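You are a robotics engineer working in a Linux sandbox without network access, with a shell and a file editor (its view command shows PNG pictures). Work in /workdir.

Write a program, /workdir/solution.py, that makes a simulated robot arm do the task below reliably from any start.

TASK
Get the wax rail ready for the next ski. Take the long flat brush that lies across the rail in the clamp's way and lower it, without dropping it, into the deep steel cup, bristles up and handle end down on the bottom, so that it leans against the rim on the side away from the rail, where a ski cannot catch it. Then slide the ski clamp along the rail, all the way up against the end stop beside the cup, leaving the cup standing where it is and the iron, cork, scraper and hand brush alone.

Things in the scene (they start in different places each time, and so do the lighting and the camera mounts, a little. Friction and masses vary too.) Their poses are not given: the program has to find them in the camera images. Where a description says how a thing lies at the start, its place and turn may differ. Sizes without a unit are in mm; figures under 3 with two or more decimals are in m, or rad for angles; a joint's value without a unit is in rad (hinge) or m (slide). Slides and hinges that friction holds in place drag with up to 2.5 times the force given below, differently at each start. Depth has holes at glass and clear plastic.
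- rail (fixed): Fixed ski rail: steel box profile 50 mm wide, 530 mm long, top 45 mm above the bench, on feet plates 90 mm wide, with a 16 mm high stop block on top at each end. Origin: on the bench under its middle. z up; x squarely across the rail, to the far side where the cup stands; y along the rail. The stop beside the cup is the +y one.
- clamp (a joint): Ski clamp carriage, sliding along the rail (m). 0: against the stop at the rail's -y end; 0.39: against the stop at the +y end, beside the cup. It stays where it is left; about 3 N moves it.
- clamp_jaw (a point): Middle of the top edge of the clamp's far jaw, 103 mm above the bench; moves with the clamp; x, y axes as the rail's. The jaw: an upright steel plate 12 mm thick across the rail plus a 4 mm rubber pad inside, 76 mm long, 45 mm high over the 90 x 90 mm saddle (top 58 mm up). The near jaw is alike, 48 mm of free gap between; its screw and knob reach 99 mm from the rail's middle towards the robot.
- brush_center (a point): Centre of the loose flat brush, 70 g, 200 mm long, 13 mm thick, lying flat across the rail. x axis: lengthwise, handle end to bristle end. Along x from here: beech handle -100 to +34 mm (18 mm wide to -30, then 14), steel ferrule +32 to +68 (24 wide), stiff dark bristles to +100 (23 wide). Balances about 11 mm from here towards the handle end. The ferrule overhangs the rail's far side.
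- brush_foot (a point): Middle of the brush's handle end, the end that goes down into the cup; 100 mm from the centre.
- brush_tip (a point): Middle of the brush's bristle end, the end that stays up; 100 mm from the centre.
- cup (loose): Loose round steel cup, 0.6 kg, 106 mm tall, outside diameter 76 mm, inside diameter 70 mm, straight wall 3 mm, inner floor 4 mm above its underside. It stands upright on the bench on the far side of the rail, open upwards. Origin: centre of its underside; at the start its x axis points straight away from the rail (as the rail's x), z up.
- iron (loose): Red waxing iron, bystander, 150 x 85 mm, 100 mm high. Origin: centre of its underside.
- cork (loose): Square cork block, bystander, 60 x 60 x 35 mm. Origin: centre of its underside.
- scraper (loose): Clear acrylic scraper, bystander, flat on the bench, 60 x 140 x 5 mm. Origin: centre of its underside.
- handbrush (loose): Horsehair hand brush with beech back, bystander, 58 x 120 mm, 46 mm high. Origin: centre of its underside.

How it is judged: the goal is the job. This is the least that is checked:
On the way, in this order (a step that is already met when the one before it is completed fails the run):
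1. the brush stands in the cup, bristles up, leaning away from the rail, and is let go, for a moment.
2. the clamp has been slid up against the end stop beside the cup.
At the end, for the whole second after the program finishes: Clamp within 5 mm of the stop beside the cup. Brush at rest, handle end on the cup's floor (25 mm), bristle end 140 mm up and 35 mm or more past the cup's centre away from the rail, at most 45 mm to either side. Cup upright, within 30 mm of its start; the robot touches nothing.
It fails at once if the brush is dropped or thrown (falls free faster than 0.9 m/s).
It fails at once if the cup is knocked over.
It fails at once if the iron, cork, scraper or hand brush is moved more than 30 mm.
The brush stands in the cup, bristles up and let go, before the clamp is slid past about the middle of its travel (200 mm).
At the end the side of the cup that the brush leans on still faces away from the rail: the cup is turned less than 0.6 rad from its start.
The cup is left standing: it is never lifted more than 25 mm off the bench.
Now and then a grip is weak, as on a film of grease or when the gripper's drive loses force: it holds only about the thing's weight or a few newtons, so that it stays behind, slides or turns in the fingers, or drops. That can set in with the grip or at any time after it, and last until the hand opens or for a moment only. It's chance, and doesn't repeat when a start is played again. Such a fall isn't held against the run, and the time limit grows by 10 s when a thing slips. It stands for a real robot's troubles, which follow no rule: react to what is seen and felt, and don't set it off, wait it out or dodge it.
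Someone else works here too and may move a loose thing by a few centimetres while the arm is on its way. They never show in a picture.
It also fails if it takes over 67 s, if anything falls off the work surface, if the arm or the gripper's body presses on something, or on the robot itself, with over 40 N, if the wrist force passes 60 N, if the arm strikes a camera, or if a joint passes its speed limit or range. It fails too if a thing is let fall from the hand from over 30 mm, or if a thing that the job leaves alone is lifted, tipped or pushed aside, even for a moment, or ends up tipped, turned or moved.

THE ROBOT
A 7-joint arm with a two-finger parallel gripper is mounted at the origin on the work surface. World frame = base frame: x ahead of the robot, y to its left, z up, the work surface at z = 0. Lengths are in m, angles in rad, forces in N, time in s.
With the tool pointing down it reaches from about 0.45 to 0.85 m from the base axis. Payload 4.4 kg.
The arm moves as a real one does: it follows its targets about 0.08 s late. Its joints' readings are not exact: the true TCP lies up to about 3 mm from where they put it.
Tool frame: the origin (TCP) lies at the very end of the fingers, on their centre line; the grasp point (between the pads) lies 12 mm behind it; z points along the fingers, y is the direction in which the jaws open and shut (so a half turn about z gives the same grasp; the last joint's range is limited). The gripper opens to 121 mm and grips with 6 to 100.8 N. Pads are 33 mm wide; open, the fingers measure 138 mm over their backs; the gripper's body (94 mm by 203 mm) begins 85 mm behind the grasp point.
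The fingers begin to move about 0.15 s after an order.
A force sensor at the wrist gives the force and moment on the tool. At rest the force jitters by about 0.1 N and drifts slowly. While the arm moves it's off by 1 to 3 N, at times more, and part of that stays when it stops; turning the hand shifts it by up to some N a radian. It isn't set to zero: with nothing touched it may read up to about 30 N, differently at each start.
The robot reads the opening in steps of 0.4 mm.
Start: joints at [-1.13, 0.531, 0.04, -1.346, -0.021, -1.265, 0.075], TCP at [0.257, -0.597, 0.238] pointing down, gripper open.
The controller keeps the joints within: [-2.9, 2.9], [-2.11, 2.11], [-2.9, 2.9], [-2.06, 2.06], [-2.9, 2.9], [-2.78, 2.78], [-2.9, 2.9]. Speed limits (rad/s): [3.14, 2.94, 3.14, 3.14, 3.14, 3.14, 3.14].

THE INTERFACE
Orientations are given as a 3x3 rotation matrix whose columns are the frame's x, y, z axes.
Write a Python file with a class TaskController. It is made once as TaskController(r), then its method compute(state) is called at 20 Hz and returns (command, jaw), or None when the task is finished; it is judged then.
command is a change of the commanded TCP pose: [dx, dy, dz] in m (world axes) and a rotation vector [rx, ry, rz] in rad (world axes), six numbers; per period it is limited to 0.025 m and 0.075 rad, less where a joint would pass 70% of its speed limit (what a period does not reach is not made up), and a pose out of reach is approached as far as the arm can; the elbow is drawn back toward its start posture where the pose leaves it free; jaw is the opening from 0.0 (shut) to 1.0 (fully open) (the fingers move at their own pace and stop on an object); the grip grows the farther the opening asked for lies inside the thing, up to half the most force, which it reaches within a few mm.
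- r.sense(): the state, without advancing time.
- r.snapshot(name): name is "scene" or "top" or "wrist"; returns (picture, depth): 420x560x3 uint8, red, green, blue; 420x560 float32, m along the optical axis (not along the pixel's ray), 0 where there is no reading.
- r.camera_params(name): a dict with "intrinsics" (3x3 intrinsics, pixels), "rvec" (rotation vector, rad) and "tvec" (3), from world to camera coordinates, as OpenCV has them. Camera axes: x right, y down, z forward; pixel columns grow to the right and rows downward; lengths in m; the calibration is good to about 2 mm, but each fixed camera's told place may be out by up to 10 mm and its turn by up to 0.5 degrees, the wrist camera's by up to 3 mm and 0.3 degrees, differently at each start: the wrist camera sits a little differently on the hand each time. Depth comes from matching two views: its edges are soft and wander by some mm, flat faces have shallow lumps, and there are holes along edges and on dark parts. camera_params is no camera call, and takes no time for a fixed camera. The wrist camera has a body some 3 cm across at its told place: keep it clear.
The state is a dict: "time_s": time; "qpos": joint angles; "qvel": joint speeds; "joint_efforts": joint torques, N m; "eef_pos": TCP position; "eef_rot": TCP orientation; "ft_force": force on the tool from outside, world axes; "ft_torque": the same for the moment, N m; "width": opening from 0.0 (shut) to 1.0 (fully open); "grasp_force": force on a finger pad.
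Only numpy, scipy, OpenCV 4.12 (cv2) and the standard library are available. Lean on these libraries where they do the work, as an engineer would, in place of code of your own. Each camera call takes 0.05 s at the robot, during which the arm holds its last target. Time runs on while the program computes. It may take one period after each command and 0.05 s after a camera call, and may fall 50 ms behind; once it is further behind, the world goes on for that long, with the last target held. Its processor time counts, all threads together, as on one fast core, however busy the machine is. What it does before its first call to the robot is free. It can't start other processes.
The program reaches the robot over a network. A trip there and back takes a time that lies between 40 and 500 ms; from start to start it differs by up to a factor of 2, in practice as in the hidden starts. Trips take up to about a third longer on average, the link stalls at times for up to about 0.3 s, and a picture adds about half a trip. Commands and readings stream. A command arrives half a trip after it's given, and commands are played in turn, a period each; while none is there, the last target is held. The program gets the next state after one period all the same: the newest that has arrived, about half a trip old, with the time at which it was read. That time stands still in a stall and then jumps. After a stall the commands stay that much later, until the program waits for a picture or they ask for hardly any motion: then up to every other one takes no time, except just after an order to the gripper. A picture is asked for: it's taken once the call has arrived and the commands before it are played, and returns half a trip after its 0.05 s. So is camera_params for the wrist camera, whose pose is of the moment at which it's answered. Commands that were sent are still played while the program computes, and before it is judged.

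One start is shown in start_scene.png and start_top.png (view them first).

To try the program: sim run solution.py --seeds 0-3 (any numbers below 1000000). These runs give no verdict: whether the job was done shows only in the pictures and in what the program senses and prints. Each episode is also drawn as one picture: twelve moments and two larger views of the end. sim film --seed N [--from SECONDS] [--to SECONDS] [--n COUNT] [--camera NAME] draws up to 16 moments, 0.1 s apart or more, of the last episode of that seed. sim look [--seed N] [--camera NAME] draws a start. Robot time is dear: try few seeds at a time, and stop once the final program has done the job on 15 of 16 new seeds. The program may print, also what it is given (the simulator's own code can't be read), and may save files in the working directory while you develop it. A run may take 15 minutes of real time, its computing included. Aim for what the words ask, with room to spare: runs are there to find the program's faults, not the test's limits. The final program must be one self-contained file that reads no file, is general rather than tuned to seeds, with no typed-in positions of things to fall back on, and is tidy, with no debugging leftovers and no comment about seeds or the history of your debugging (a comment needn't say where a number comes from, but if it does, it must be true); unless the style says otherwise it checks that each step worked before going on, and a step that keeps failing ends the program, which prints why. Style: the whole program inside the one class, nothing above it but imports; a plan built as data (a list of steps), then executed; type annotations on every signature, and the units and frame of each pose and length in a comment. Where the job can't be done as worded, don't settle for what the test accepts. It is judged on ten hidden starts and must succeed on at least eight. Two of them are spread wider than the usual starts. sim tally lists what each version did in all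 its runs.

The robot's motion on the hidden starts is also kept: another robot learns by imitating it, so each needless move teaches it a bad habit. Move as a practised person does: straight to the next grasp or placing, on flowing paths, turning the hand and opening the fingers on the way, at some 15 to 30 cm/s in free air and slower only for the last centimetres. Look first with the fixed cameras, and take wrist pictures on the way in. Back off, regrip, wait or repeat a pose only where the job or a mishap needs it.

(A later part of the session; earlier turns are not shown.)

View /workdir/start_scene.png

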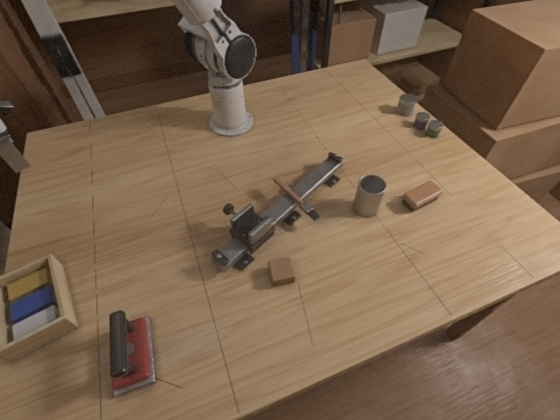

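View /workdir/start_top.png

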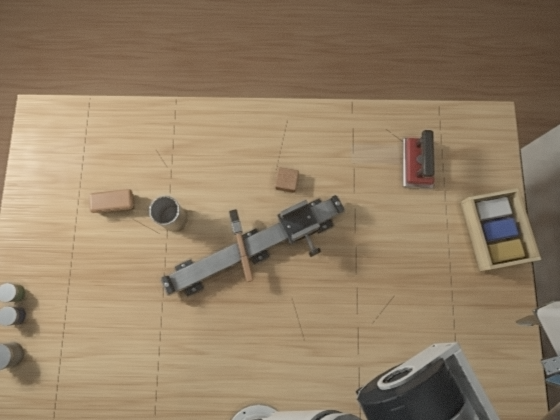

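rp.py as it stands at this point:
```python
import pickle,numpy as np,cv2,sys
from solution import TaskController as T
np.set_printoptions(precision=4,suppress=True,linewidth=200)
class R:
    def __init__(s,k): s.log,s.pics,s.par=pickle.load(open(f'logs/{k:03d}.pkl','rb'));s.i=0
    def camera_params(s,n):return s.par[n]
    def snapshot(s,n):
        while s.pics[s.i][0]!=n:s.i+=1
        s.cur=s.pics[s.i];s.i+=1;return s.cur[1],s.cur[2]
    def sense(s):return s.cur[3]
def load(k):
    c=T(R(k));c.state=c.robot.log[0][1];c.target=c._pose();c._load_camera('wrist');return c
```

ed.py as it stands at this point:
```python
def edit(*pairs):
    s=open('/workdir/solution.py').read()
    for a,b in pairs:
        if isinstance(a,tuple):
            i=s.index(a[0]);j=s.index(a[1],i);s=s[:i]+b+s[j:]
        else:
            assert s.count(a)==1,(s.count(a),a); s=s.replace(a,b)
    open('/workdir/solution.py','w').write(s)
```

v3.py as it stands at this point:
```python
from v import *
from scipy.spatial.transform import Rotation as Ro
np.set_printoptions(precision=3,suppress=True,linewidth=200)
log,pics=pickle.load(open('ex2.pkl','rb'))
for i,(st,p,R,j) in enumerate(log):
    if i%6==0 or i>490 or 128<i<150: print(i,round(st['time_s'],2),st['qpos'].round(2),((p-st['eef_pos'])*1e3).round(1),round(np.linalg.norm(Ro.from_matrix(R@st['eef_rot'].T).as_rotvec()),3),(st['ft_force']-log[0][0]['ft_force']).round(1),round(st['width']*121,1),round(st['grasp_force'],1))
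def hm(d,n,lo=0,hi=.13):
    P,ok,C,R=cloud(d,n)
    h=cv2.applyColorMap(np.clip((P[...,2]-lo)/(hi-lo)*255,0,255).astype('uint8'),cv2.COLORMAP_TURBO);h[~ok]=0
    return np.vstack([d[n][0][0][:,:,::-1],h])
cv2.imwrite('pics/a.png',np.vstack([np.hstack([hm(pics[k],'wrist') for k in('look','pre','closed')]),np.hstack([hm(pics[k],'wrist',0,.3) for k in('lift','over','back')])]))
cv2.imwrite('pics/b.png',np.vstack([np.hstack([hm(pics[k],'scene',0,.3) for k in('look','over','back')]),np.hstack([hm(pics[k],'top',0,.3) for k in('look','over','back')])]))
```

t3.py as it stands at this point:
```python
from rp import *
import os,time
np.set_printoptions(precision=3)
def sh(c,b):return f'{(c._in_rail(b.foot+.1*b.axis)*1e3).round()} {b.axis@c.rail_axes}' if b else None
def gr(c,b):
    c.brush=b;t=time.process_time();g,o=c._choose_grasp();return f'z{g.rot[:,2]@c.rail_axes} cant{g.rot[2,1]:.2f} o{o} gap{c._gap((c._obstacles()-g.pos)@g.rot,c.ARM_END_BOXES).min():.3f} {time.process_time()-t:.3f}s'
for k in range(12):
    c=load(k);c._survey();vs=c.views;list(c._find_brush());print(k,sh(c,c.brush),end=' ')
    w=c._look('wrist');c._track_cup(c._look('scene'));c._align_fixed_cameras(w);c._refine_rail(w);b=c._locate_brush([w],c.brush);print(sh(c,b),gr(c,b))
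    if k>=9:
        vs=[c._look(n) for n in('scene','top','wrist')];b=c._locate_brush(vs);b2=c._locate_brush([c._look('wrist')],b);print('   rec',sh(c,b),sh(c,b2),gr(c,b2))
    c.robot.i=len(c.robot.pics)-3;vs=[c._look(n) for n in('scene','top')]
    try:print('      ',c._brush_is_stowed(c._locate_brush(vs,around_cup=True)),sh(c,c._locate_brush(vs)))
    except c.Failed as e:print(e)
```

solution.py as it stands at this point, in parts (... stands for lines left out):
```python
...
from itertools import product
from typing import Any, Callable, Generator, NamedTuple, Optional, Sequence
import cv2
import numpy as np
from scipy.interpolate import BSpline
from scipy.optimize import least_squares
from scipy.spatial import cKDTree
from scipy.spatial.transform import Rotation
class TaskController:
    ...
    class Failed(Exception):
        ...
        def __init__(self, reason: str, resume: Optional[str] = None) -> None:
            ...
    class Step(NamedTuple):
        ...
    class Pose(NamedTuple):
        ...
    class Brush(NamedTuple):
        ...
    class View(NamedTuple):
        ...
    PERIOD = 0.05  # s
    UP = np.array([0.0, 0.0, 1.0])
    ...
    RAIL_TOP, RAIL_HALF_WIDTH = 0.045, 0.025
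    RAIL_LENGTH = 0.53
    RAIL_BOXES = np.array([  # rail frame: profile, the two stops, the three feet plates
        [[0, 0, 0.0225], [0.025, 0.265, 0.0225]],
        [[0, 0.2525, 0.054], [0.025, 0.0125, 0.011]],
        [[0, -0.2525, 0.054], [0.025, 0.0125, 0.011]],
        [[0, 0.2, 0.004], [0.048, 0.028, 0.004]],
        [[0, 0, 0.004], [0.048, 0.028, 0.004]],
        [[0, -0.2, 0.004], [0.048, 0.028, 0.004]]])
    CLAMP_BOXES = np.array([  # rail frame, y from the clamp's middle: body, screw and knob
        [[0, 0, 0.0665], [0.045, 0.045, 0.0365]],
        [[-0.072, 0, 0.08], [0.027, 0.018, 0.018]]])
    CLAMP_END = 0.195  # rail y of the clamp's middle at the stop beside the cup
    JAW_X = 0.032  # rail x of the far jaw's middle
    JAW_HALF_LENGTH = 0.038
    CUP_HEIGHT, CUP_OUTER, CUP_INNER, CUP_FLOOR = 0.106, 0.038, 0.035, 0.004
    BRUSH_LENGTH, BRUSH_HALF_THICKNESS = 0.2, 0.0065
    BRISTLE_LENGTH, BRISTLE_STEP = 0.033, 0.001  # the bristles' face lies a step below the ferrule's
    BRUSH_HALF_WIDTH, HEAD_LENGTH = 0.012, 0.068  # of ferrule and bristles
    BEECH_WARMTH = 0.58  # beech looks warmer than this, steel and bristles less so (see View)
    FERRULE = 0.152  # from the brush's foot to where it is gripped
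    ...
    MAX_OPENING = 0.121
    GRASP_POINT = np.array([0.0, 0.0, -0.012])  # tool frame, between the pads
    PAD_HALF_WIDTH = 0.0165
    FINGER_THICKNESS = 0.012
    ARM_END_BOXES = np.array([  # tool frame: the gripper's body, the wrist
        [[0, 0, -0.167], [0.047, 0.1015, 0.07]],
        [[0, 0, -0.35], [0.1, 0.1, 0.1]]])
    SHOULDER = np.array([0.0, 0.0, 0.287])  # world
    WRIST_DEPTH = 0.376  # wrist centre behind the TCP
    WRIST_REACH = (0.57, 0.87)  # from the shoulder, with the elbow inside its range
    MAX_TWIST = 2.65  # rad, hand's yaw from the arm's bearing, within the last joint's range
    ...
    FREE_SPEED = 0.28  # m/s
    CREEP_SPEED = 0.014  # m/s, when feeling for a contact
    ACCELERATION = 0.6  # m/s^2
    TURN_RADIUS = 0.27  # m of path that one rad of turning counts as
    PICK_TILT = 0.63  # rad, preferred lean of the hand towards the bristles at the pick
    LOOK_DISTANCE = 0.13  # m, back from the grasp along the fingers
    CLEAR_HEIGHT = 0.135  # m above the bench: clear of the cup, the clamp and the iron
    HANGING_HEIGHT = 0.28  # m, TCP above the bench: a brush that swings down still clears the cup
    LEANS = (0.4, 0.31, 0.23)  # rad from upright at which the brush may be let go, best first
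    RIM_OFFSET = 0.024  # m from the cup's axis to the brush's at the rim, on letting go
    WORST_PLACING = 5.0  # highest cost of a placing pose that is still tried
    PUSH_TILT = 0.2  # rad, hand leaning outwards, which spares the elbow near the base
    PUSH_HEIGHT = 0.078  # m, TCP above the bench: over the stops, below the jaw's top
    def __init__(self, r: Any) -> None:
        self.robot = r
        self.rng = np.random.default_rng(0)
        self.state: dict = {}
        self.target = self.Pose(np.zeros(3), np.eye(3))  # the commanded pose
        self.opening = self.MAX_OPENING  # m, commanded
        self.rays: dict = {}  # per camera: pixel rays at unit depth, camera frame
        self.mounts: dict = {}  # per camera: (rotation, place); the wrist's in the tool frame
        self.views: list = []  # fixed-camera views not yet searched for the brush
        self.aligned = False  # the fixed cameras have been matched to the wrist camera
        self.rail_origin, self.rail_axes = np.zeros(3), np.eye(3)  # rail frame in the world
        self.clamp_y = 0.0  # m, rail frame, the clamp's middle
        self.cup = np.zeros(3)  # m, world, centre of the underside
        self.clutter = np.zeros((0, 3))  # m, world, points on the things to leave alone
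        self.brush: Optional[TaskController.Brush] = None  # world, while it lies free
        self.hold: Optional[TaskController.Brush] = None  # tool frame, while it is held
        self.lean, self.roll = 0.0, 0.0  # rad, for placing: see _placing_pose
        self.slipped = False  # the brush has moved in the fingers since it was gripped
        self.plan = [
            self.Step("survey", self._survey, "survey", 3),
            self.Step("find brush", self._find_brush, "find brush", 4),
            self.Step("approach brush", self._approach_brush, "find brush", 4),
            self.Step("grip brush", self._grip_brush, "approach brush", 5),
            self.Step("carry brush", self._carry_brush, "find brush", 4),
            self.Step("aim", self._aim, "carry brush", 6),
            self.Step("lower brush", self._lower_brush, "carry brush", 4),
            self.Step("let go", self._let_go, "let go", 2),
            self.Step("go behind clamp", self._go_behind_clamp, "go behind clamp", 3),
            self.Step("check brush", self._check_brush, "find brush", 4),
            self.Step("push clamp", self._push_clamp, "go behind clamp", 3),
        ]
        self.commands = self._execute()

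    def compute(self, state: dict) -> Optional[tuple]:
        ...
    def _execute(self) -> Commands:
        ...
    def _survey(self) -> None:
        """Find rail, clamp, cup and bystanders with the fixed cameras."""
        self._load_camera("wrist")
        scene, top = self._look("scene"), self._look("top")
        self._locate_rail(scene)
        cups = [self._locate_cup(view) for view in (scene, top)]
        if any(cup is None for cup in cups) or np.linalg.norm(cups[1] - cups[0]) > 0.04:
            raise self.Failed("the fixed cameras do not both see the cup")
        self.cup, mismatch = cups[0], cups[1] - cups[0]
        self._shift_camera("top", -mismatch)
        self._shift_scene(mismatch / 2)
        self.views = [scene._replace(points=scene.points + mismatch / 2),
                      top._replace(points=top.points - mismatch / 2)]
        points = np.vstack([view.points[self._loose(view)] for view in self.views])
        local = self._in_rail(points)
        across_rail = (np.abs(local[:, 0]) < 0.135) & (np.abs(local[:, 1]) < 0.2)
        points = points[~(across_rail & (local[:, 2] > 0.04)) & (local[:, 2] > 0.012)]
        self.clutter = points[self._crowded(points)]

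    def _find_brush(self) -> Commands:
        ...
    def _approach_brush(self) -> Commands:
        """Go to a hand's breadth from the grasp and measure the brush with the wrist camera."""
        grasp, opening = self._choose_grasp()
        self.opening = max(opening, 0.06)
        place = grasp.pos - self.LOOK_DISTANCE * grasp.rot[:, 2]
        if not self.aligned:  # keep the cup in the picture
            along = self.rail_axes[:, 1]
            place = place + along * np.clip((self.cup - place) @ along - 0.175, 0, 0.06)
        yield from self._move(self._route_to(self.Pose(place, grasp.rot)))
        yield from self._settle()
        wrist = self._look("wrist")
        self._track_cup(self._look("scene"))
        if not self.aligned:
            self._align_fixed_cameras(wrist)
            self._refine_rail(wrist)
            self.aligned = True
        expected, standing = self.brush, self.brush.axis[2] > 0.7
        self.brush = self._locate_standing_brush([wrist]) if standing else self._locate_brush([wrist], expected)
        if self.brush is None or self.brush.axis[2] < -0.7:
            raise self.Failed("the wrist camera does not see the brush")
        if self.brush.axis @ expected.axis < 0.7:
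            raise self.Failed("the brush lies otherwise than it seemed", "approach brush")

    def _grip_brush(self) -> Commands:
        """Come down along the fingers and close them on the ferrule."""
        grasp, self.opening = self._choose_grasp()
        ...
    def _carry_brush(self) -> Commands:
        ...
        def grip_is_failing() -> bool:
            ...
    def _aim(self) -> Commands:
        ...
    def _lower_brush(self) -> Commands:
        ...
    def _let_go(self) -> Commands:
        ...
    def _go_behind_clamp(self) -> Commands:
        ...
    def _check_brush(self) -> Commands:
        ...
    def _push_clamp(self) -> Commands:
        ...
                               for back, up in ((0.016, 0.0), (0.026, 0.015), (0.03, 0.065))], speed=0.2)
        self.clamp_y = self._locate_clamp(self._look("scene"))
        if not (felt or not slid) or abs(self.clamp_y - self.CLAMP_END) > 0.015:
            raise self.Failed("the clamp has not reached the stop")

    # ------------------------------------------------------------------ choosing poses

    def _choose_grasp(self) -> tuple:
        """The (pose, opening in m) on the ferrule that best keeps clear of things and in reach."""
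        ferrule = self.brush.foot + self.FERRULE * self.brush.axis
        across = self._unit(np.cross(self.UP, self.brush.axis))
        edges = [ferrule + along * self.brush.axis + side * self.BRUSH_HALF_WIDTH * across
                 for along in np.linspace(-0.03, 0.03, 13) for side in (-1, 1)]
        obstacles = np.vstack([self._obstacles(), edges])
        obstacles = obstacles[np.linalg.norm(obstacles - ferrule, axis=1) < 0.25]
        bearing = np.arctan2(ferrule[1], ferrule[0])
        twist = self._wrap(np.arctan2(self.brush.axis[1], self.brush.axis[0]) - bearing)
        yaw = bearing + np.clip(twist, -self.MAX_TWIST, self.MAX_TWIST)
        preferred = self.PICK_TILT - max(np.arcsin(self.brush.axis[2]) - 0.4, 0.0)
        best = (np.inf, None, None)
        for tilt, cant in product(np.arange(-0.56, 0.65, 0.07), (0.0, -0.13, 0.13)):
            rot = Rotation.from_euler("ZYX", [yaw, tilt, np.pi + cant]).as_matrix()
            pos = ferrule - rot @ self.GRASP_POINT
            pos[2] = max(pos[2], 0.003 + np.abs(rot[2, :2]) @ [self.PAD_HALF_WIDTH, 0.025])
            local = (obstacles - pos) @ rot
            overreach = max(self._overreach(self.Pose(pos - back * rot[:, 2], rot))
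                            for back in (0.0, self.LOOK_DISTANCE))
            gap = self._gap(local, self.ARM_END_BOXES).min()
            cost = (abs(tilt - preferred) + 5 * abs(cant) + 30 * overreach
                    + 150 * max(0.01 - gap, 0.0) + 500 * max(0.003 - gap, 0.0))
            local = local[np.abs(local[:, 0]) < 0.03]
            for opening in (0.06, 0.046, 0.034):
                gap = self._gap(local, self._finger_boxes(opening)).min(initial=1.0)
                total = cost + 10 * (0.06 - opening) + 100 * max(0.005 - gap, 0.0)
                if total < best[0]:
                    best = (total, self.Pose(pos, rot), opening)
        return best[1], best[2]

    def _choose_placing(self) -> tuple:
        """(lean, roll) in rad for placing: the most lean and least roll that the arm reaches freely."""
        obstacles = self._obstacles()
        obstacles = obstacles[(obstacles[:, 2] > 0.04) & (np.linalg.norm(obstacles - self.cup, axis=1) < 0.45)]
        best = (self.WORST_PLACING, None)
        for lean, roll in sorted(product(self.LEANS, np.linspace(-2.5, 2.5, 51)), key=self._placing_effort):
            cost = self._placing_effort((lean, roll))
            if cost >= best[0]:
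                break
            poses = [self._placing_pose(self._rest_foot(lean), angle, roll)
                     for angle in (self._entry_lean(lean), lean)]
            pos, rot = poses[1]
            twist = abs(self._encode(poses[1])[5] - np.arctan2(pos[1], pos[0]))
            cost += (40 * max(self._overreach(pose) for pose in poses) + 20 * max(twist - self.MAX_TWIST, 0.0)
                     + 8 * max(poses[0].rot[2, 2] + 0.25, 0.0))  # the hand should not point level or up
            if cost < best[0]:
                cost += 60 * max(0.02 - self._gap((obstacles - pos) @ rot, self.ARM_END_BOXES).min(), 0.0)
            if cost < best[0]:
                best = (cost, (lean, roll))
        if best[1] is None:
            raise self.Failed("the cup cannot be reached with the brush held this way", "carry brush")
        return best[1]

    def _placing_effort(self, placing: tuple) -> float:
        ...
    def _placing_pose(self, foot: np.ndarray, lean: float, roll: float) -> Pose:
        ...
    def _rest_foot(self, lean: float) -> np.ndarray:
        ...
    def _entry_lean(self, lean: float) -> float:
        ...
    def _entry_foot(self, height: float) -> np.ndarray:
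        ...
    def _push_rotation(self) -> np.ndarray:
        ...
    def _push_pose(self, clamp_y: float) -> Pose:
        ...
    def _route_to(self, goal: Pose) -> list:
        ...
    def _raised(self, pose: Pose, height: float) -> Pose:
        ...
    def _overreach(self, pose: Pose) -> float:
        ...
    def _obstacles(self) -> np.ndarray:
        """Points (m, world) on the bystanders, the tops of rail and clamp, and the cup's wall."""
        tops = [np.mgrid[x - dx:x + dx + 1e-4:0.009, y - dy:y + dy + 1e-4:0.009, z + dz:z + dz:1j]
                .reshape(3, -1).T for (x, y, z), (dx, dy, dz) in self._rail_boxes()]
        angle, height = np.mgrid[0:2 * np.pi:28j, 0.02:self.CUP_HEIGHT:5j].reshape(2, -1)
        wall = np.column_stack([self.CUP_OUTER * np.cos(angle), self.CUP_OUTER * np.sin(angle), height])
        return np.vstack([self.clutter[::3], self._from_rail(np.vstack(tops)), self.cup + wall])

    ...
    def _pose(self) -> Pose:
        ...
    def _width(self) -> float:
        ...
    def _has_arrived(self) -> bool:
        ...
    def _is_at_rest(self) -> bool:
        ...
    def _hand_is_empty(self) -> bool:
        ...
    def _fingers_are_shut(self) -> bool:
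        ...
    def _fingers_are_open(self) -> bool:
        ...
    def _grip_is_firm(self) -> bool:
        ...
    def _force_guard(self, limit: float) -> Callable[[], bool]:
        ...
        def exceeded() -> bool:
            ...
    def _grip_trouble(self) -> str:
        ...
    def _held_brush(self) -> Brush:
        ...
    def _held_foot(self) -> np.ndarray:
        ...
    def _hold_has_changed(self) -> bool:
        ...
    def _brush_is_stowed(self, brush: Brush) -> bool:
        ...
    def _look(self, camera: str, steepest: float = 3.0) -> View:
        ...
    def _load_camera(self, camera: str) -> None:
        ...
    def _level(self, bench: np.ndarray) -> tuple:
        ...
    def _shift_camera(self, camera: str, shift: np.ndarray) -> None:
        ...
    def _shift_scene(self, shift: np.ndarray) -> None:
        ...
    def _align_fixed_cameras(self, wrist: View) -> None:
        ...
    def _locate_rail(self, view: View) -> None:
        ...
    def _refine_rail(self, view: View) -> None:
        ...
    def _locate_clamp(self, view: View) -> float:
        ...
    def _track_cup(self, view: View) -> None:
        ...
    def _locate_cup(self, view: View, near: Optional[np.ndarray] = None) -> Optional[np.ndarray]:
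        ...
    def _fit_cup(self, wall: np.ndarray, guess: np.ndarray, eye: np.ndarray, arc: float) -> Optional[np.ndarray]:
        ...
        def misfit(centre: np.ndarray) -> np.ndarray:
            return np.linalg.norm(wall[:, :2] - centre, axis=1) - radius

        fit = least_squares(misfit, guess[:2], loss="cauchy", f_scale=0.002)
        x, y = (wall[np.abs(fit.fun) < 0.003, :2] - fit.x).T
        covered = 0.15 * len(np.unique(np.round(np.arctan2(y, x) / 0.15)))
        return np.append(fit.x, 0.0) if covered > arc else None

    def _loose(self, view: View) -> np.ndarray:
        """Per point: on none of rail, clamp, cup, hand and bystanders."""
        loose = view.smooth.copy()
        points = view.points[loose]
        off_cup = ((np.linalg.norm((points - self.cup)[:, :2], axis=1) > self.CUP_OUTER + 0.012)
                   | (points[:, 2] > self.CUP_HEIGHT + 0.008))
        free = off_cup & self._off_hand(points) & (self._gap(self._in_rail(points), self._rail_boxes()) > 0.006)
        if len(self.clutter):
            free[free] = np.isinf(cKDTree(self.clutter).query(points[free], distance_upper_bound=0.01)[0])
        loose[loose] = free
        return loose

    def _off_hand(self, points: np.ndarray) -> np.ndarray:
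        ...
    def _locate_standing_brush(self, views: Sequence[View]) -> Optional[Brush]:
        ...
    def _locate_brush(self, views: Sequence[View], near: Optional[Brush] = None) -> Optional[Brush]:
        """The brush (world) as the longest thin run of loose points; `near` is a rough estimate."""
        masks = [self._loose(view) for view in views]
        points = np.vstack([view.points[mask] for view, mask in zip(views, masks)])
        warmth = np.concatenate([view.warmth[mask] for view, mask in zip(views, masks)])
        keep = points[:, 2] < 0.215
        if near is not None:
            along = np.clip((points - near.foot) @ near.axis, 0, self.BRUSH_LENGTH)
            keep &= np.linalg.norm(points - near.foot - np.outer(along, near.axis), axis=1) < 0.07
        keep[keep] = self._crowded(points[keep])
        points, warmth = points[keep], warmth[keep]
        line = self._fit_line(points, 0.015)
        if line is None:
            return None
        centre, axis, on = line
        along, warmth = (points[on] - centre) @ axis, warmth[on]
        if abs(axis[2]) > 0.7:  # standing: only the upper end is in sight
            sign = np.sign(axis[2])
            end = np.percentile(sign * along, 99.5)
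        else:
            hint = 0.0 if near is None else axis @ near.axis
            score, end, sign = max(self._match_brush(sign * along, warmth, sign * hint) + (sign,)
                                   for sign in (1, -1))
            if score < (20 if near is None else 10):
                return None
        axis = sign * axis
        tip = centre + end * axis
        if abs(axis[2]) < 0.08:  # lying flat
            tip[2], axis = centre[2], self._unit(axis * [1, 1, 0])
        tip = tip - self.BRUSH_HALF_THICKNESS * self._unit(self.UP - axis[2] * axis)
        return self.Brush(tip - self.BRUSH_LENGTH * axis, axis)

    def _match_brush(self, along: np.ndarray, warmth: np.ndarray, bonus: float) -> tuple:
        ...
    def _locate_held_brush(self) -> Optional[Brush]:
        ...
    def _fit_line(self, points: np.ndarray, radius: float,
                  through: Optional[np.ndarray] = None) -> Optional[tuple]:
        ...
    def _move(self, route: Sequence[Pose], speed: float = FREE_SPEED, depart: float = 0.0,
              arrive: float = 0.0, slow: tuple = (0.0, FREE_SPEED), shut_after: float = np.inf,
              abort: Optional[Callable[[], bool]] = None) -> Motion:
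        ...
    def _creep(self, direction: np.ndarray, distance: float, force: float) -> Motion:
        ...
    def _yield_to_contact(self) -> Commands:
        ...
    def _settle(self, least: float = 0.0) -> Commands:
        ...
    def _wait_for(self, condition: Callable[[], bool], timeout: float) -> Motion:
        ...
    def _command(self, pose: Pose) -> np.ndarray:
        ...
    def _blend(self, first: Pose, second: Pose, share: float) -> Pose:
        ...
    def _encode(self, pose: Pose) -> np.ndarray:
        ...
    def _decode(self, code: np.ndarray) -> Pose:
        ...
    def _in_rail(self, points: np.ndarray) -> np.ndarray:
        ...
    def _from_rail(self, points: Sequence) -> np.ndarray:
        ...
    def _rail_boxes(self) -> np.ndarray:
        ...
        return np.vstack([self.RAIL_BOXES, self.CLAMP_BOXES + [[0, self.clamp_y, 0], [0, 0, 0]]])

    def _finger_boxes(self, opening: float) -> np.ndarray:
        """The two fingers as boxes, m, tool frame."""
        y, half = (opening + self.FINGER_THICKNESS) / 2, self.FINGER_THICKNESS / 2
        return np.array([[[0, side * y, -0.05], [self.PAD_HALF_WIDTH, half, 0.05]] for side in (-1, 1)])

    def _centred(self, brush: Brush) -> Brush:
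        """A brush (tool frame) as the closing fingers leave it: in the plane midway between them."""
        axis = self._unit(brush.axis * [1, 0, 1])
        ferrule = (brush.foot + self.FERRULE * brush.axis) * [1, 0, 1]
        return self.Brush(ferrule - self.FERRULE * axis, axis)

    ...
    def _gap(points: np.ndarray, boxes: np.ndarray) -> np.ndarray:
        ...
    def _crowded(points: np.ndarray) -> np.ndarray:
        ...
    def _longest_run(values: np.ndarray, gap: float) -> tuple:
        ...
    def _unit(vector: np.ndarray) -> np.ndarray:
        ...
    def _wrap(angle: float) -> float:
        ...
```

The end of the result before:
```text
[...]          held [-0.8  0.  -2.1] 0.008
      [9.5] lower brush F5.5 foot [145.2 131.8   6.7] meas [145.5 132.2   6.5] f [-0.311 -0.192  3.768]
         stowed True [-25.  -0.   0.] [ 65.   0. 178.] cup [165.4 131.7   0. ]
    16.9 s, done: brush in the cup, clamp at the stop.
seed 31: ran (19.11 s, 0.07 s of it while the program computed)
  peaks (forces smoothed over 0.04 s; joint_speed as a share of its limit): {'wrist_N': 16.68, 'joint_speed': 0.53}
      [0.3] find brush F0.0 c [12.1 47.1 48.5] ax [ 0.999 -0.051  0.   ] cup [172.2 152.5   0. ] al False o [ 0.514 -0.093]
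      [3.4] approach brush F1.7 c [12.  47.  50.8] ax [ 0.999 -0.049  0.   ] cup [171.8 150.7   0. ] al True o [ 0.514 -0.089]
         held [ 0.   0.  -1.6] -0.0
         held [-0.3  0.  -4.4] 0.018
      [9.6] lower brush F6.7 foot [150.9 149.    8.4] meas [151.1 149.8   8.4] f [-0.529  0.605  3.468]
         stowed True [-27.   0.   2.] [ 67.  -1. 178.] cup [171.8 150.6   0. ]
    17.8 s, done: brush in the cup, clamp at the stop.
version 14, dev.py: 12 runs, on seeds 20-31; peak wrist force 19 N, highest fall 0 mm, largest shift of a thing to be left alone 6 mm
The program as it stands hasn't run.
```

```bash
cd /workdir; export OMP_NUM_THREADS=1; sim tally; cat > t7.py <<'E'
from rp import *
import os
ims=[]
n=len(os.listdir('logs'))
for k in range(n-12,n):
    r=R(k);s=[p for p in r.pics if p[0]=='scene'];d=cv2.absdiff(s[0][1],s[-1][1]).max(2)
    im=cv2.cvtColor(np.clip(d.astype(int)*5,0,255).astype('uint8'),cv2.COLOR_GRAY2BGR)[130:410,40:520].copy()
    cv2.putText(im,f'{k} {r.log[-1][1]["time_s"]:.1f}',(5,20),0,.6,(0,255,0),2);ims.append(im)
cv2.imwrite('pics/a.png',np.vstack([np.hstack(ims[i:i+4]) for i in(0,4,8)]))
E
python3 t7.py
```

View /workdir/pics/a.png

```text
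versions 1-2: 9 runs
version 3, dev.py: 3 runs, on seeds 1-3; peak wrist force 25 N, highest fall 1 mm, largest shift of a thing to be left alone 0 mm
version 4, dev.py: 6 runs, on seeds 4-9; peak wrist force 26 N, highest fall 1 mm, largest shift of a thing to be left alone 0 mm
version 5, inj_10.py: 1 runs, on seeds 10; peak wrist force 14 N, highest fall 44 mm, largest shift of a thing to be left alone 11 mm
version 6, inj_11.py: 1 runs, on seeds 11; peak wrist force 20 N, highest fall 81 mm, largest shift of a thing to be left alone 0 mm
version 7, inj_12.py: 1 runs, on seeds 12; peak wrist force 40 N, highest fall 77 mm, largest shift of a thing to be left alone 2 mm
version 8, inj_13.py: 1 runs, on seeds 13; peak wrist force 19 N, highest fall 0 mm, largest shift of a thing to be left alone 0 mm
version 9, inj_14.py: 1 runs, on seeds 14; peak wrist force 23 N, highest fall 0 mm, largest shift of a thing to be left alone 0 mm
version 10, inj_lean.py: 1 runs, on seeds 15; peak wrist force 48 N, highest fall 0 mm, largest shift of a thing to be left alone 2 mm
version 11, inj_lean.py: 1 runs, on seeds 15; peak wrist force 18 N, highest fall 0 mm, largest shift of a thing to be left alone 4 mm
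version 12, inj_14.py: 1 runs, on seeds 14; peak wrist force 21 N, highest fall 0 mm, largest shift of a thing to be left alone 0 mm
version 13, inj_16.py: 1 runs, on seeds 16; peak wrist force 16 N, highest fall 0 mm, largest shift of a thing to be left alone 0 mm
version 14, dev.py: 12 runs, on seeds 20-31; peak wrist force 19 N, highest fall 0 mm, largest shift of a thing to be left alone 6 mm
The program as it stands hasn't run.
```

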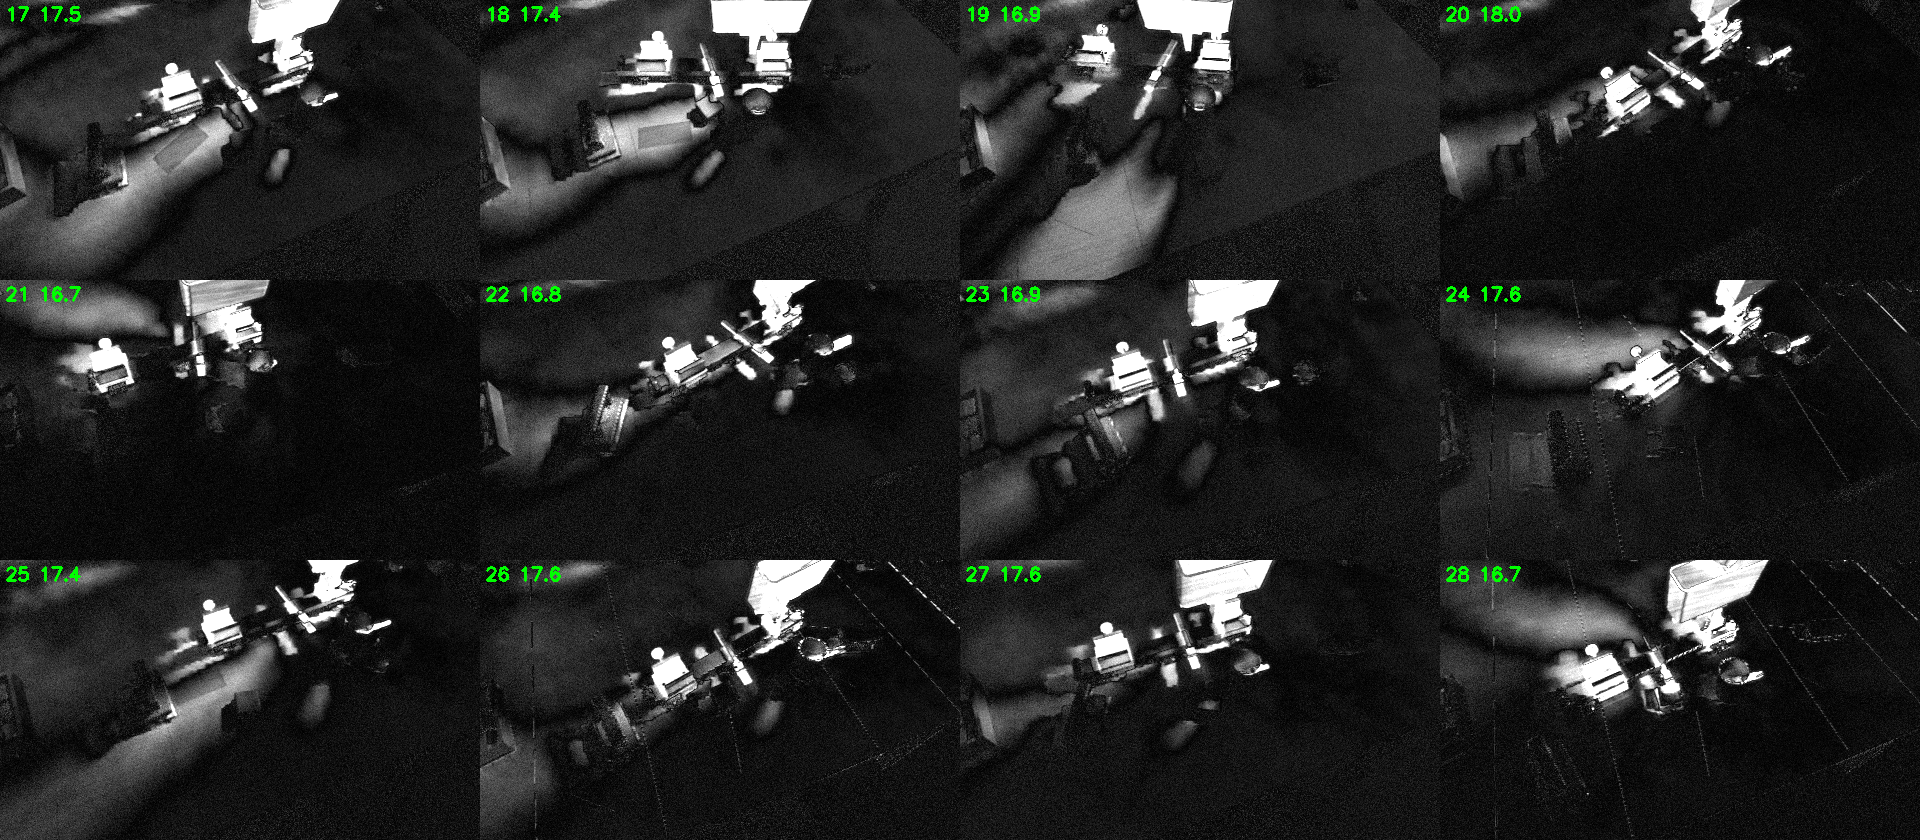

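```bash
cd /workdir; export OMP_NUM_THREADS=1; cat > t8.py <<'E'
from rp import *
import os
from scipy import ndimage as ni
np.set_printoptions(precision=1)
n=len(os.listdir('logs'))
for k in range(int(sys.argv[1]),n):
    c=load(k);c._survey();cup0=c.cup;cl=c.clutter;list(c._find_brush());br=c._in_rail(c.brush.foot+.2*c.brush.axis)
    def cork(v):
        P=v.points[v.smooth&(abs(v.points[:,2]-.035)<.005)];L=c._in_rail(P);L=L[(L[:,0]>.06)&(np.linalg.norm(P[:,:2]-c.cup[:2],axis=1)>.05)]
        g=np.zeros((200,300));i=(L[:,:2]/.005+[0,150]).astype(int).clip(0,199);g[tuple(i.T)]=1;f=ni.uniform_filter(g,10);m=(np.array(np.unravel_index(f.argmax(),f.shape))-[0,150])*.005
        return L[np.linalg.norm(L[:,:2]-m,axis=1)<.045,:2].mean(0)*1e3
    c.robot.i=0;v=c._look('scene');a=cork(v);cup0=c._locate_cup(v);c.robot.i=len(c.robot.pics)-1;v=c._look('scene')
    g=[l for l in c.robot.log if l[0]=='grip brush'];f0=g[0][1]['ft_force']
    print(k,c.rail_origin[:2].round(3).tolist(),'cup',(c._locate_cup(v)-cup0)*1e3,'cork',a,cork(v)-a,'tip',br*1e3)
E
python3 t8.py 17; sim film --seed 30 --from 3.4 --to 6 --n 12 --camera wrist
```

View /workdir/pics/part_2_30.png

```text
17 [0.519, -0.005] cup [-0.5 -0.7  0. ] cork [190.8 -54.5] [-0.3  0. ] tip [116.6   7.1  47.9]
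18 [0.483, -0.003] cup [-0.1 -0.4  0. ] cork [140.1  13.9] [ 0.2 -1.1] tip [114.1  39.6  48.9]
19 [0.427, -0.113] cup [0.2 0.9 0. ] cork [313.3 197.1] [-0.5 -0.4] tip [114.9  15.8  49.3]
20 [0.491, 0.028] cup [0.7 1.  0. ] cork [ 141.  -152.9] [0.2 1. ] tip [103.2   0.4  48.7]
21 [0.444, -0.17] cup [-0.1  1.1  0. ] cork [246.2  61.2] [ 0.6 -1.6] tip [104.9  29.6  49.1]
22 [0.497, 0.058] cup [ 0.7 -0.2  0. ] cork [ 128.  -180.8] [-1.   0.2] tip [111.6  53.3  48.1]
23 [0.505, -0.069] cup [0.  1.2 0. ] cork [320.9 117.1] [-0.7  0.7] tip [115.5 -30.9  47.6]
24 [0.492, 0.045] cup [1.1 0.1 0. ] cork [ 160.9 -216.6] [0.1 0.3] tip [110.5  25.5  48.5]
25 [0.461, 0.153] cup [-0.1 -1.4  0. ] cork [ 227.5 -226.4] [ 0.6 -0.4] tip [110.9  37.2  48.8]
26 [0.575, 0.019] cup [ 0.1 -0.1  0. ] cork [103.1 -87.9] [-0.  -0.8] tip [111.5 -19.3  48.3]
27 [0.514, -0.093] cup [0.4 0.1 0. ] cork [207.4  43.7] [-0.3  0.5] tip [112.   42.   48.5]
28 [0.559, -0.091] cup [1.2 1.7 0. ] cork [114.8 -26.5] [ 0.9 10.9] tip [118.2  -2.3  48.4]
picture: /workdir/pics/part_2_30.png
```

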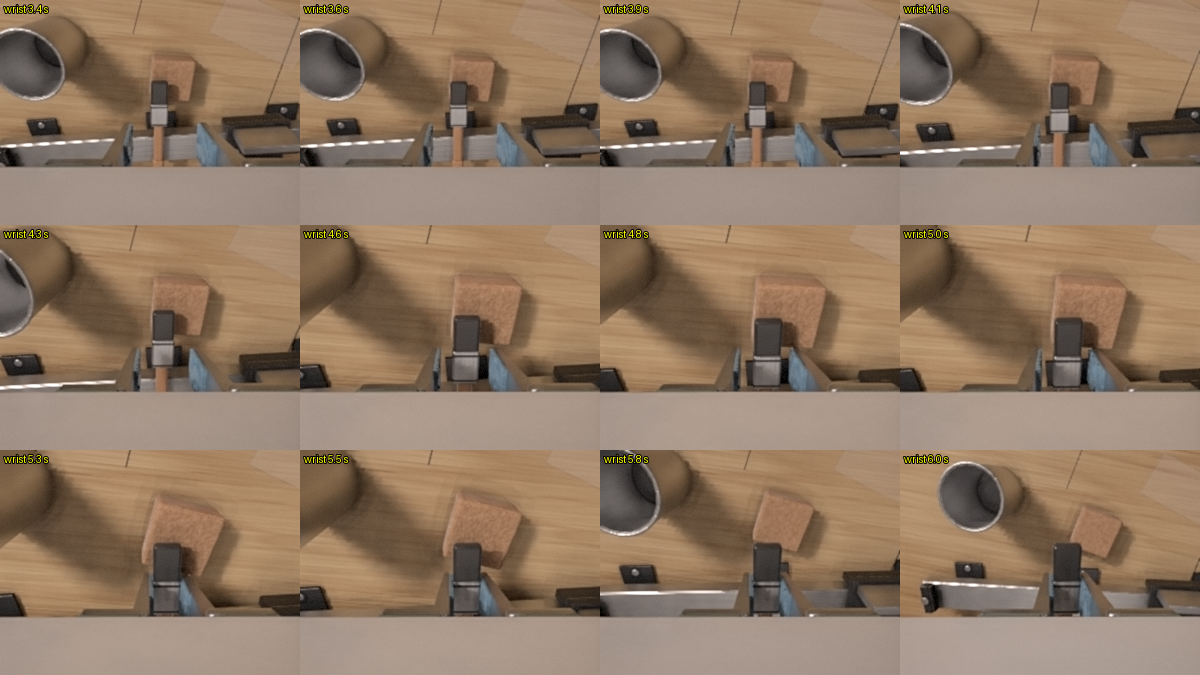

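```bash
cd /workdir; export OMP_NUM_THREADS=1 OPENBLAS_NUM_THREADS=1; python3 - <<'E'
from ed import edit
edit(
(("    def _choose_grasp","    def _choose_placing"),'''    def _choose_grasp(self) -> tuple:
        """The (pose, opening in m) on the ferrule that best keeps clear of things and in reach."""
        axis = self.brush.axis
        ferrule = self.brush.foot + self.FERRULE * axis
        obstacles = self._obstacles()
        span = np.linalg.norm(obstacles - ferrule, axis=1)
        by_fingers = obstacles[span < 0.075]
        by_body = obstacles[(span < 0.25) & (obstacles[:, 2] > ferrule[2] - 0.01)]
        bearing = np.arctan2(ferrule[1], ferrule[0])
        twist = self._wrap(np.arctan2(axis[1], axis[0]) - bearing)
        skew = max(abs(twist) - self.MAX_TWIST, 0.0)  # left for the closing fingers to take out
        yaw = bearing + twist - np.sign(twist) * skew
        needed = 2 * (self.BRUSH_HALF_WIDTH + 0.005) + 0.05 * skew  # m of opening
        preferred = self.PICK_TILT - max(np.arcsin(axis[2]) - 0.4, 0.0)

        def effort(option: tuple) -> float:
            tilt, cant, lift = option
            return abs(tilt - preferred) + 5 * abs(cant) + 40 * lift

        best = (np.inf, None, None)
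        for option in sorted(product(np.arange(-0.56, 0.65, 0.07), (0.0, -0.13, 0.13), (0.0, 0.003, 0.006)),
                             key=effort):
            (tilt, cant, lift), cost = option, effort(option)
            if cost >= best[0]:
                break
            rot = Rotation.from_euler("ZYX", [yaw, tilt, np.pi + cant]).as_matrix()
            pos = ferrule - rot @ self.GRASP_POINT + lift * (self.UP - axis * [1, 1, 0])
            pos[2] = max(pos[2], 0.003 + np.abs(rot[2, :2]) @ [self.PAD_HALF_WIDTH, 0.025])
            gap = self._gap((by_body - pos) @ rot, self.ARM_END_BOXES).min(initial=1.0)
            cost += 150 * max(0.01 - gap, 0.0) + 500 * max(0.003 - gap, 0.0)
            cost += 30 * max(self._overreach(self.Pose(pos - back * rot[:, 2], rot))
                             for back in (0.0, self.LOOK_DISTANCE))
            for opening in np.linspace(0.06, needed, 3):
                gap = self._gap((by_fingers - pos) @ rot, self._finger_sweep(opening)).min(initial=1.0)
                total = cost + 10 * (0.06 - opening) + 200 * max(0.007 - gap, 0.0)
                if total < best[0]:
                    best = (total, self.Pose(pos, rot), opening)
        return best[1], best[2]

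'''),
("    def _centred(",'''    def _finger_sweep(self, opening: float) -> np.ndarray:
        """The box that the fingers sweep as they close from `opening`; m, tool frame."""
        return np.array([[[0, 0, -0.05], [self.PAD_HALF_WIDTH, opening / 2 + self.FINGER_THICKNESS, 0.05]]])

    def _centred('''),
("np.vstack([self.clutter[::3], self._from_rail","np.vstack([self.clutter[::2], self.neighbours, self._from_rail"),
("        self.brush: Optional","        self.neighbours = np.zeros((0, 3))  # m, world, those near the brush as the wrist camera has them\n        self.brush: Optional"),
('''            raise self.Failed("the brush lies otherwise than it seemed", "approach brush")
''','''            raise self.Failed("the brush lies otherwise than it seemed", "approach brush")
        points = wrist.points[self._loose(wrist, with_clutter=True) & (wrist.points[:, 2] > 0.015)]
        points = points[self._distance_to(self.brush, points) > self.BRUSH_HALF_WIDTH + 0.006]
        self.neighbours = points[self._crowded(points)][::4]
'''),
('''    def _loose(self, view: View) -> np.ndarray:
        """Per point: on none of rail, clamp, cup, hand and bystanders."""''','''    def _loose(self, view: View, with_clutter: bool = False) -> np.ndarray:
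        """Per point: on none of rail, clamp, cup and hand, nor (unless `with_clutter`) the bystanders."""'''),
("        if len(self.clutter):","        if not with_clutter:"),
("view.points[self._loose(view)] for","view.points[self._loose(view, with_clutter=True)] for"),
('''            along = np.clip((points - near.foot) @ near.axis, 0, self.BRUSH_LENGTH)
            keep &= np.linalg.norm(points - near.foot - np.outer(along, near.axis), axis=1) < 0.07
''','''            keep &= self._distance_to(near, points) < 0.07
'''),
("    def _centred(",'''    def _distance_to(self, brush: Brush, points: np.ndarray) -> np.ndarray:
        """Per point: the distance (m) from the brush's centre line."""
        along = np.clip((points - brush.foot) @ brush.axis, 0, self.BRUSH_LENGTH)
        return np.linalg.norm(points - brush.foot - np.outer(along, brush.axis), axis=1)

    def _centred('''),
)
E
cat > t9.py <<'E'
from rp import *
import os,time
np.set_printoptions(precision=3)
def sh(c,b):return f'{(c._in_rail(b.foot+.1*b.axis)*1e3).round()}' if b else None
def gr(c):
    t=time.process_time();g,o=c._choose_grasp();t=time.process_time()-t;O=(c._obstacles()-g.pos)@g.rot
    return f'tilt{np.arccos(-g.rot[2,2]):.2f} cant{g.rot[2,1]:.2f} z{g.pos[2]:.4f} low{g.pos[2]-abs(g.rot[2,0])*.0165:.4f} o{o:.3f} body{c._gap(O,c.ARM_END_BOXES).min():.3f} fing{c._gap(O,c._finger_sweep(o)).min():.4f} n{len(c.neighbours)} {t:.3f}s'
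def look(c):
    c._move=lambda *a,**k:iter(());c._settle=lambda *a:iter(());list(c._approach_brush())
for k in range(len(os.listdir('logs'))):
    c=load(k);c._survey();list(c._find_brush());a=gr(c)[:8];look(c);print(k,sh(c,c.brush),a,gr(c))
    if k in(9,10,11):
        c.views=[c._look(n) for n in('scene','top','wrist')];list(c._find_brush());look(c);print('   rec',sh(c,c.brush),gr(c))
E
python3 t9.py
```

```text
0 [13. 15. 51.] tilt0.28 tilt0.28 cant0.00 z0.0394 low0.0349 o0.060 body0.012 fing0.0180 n45 0.006s
1 [12. 38. 51.] tilt0.28 tilt0.28 cant0.00 z0.0393 low0.0348 o0.060 body0.012 fing0.0225 n318 0.007s
2 [17. -5. 51.] tilt0.63 tilt0.63 cant0.00 z0.0411 low0.0314 o0.060 body0.041 fing0.0176 n365 0.002s
3 [ 18. -21.  51.] tilt0.42 tilt0.42 cant0.00 z0.0399 low0.0332 o0.060 body0.010 fing0.0187 n348 0.005s
4 [14. 35. 51.] tilt0.49 tilt0.42 cant0.00 z0.0404 low0.0337 o0.060 body0.013 fing0.0120 n30 0.004s
5 [13. 11. 51.] tilt0.63 tilt0.63 cant0.00 z0.0412 low0.0314 o0.060 body0.031 fing0.0112 n0 0.002s
6 [11. 37. 51.] tilt0.28 tilt0.28 cant0.00 z0.0393 low0.0347 o0.060 body0.012 fing0.0171 n169 0.008s
7 [13.  9. 51.] tilt0.63 tilt0.63 cant0.00 z0.0412 low0.0314 o0.060 body0.016 fing0.0126 n5 0.002s
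8 [ 9. -7. 50.] tilt0.63 tilt0.63 cant0.00 z0.0408 low0.0311 o0.060 body0.019 fing0.0146 n166 0.002s
9 [10. 27. 50.] tilt0.63 tilt0.63 cant0.00 z0.0405 low0.0307 o0.060 body0.016 fing0.0153 n518 0.002s
   rec [126.  -4.  16.] tilt0.28 cant0.00 z0.0076 low0.0030 o0.060 body0.017 fing0.0157 n134 0.009s
10 [ 20. -16.  51.] tilt0.49 tilt0.49 cant0.00 z0.0407 low0.0329 o0.060 body0.010 fing0.0127 n0 0.003s
   rec [164.   0.   6.] tilt0.42 cant0.00 z0.0097 low0.0030 o0.060 body0.030 fing0.0560 n169 0.004s
11 [19. -9. 51.] tilt0.21 tilt0.28 cant0.00 z0.0394 low0.0348 o0.060 body0.011 fing0.0089 n304 0.008s
   rec [153.  78.   6.] tilt0.28 cant0.00 z0.0076 low0.0030 o0.047 body0.007 fing0.0047 n0 0.048s
12 [20. 21. 51.] tilt0.42 tilt0.42 cant0.00 z0.0402 low0.0335 o0.060 body0.012 fing0.0161 n476 0.004s
13 [14. 34. 51.] tilt0.28 tilt0.28 cant0.00 z0.0393 low0.0348 o0.060 body0.012 fing0.0238 n339 0.007s
14 [12. 24. 51.] tilt0.56 tilt0.56 cant0.00 z0.0410 low0.0322 o0.060 body0.010 fing0.0163 n503 0.002s
15 [14. 34. 51.] tilt0.28 tilt0.28 cant0.00 z0.0393 low0.0348 o0.060 body0.012 fing0.0239 n339 0.006s
16 [ 8. 38. 51.] tilt0.28 tilt0.28 cant0.00 z0.0396 low0.0350 o0.060 body0.012 fing0.0074 n0 0.006s
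17 [18. -6. 51.] tilt0.35 tilt0.28 cant0.00 z0.0392 low0.0346 o0.060 body0.014 fing0.0226 n478 0.007s
18 [20. 12. 51.] tilt0.35 tilt0.35 cant0.00 z0.0393 low0.0337 o0.060 body0.014 fing0.0131 n378 0.006s
19 [21. 38. 51.] tilt0.63 tilt0.63 cant0.00 z0.0412 low0.0315 o0.060 body0.017 fing0.0160 n0 0.002s
20 [ 11. -11.  51.] tilt0.63 tilt0.63 cant0.00 z0.0413 low0.0316 o0.060 body0.016 fing0.0144 n392 0.002s
21 [12. 47. 51.] tilt0.63 tilt0.63 cant0.00 z0.0414 low0.0317 o0.060 body0.015 fing0.0120 n4 0.002s
22 [14. 37. 51.] tilt0.35 tilt0.35 cant0.00 z0.0397 low0.0340 o0.060 body0.012 fing0.0174 n12 0.005s
23 [ 18. -21.  51.] tilt0.56 tilt0.56 cant0.00 z0.0406 low0.0318 o0.060 body0.042 fing0.0168 n14 0.002s
24 [13. 23. 51.] tilt0.28 tilt0.28 cant0.00 z0.0398 low0.0352 o0.060 body0.011 fing0.0234 n0 0.006s
25 [12. 34. 50.] tilt0.28 tilt0.28 cant0.00 z0.0389 low0.0344 o0.060 body0.011 fing0.0236 n16 0.006s
26 [17. -8. 50.] tilt0.42 tilt0.42 cant0.00 z0.0455 low0.0387 o0.060 body0.041 fing0.0104 n376 0.009s
27 [12. 47. 51.] tilt0.28 tilt0.28 cant0.00 z0.0392 low0.0347 o0.060 body0.012 fing0.0214 n250 0.006s
28 [17.  1. 51.] tilt0.35 tilt0.35 cant0.00 z0.0453 low0.0396 o0.060 body0.012 fing0.0047 n259 0.031s
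```

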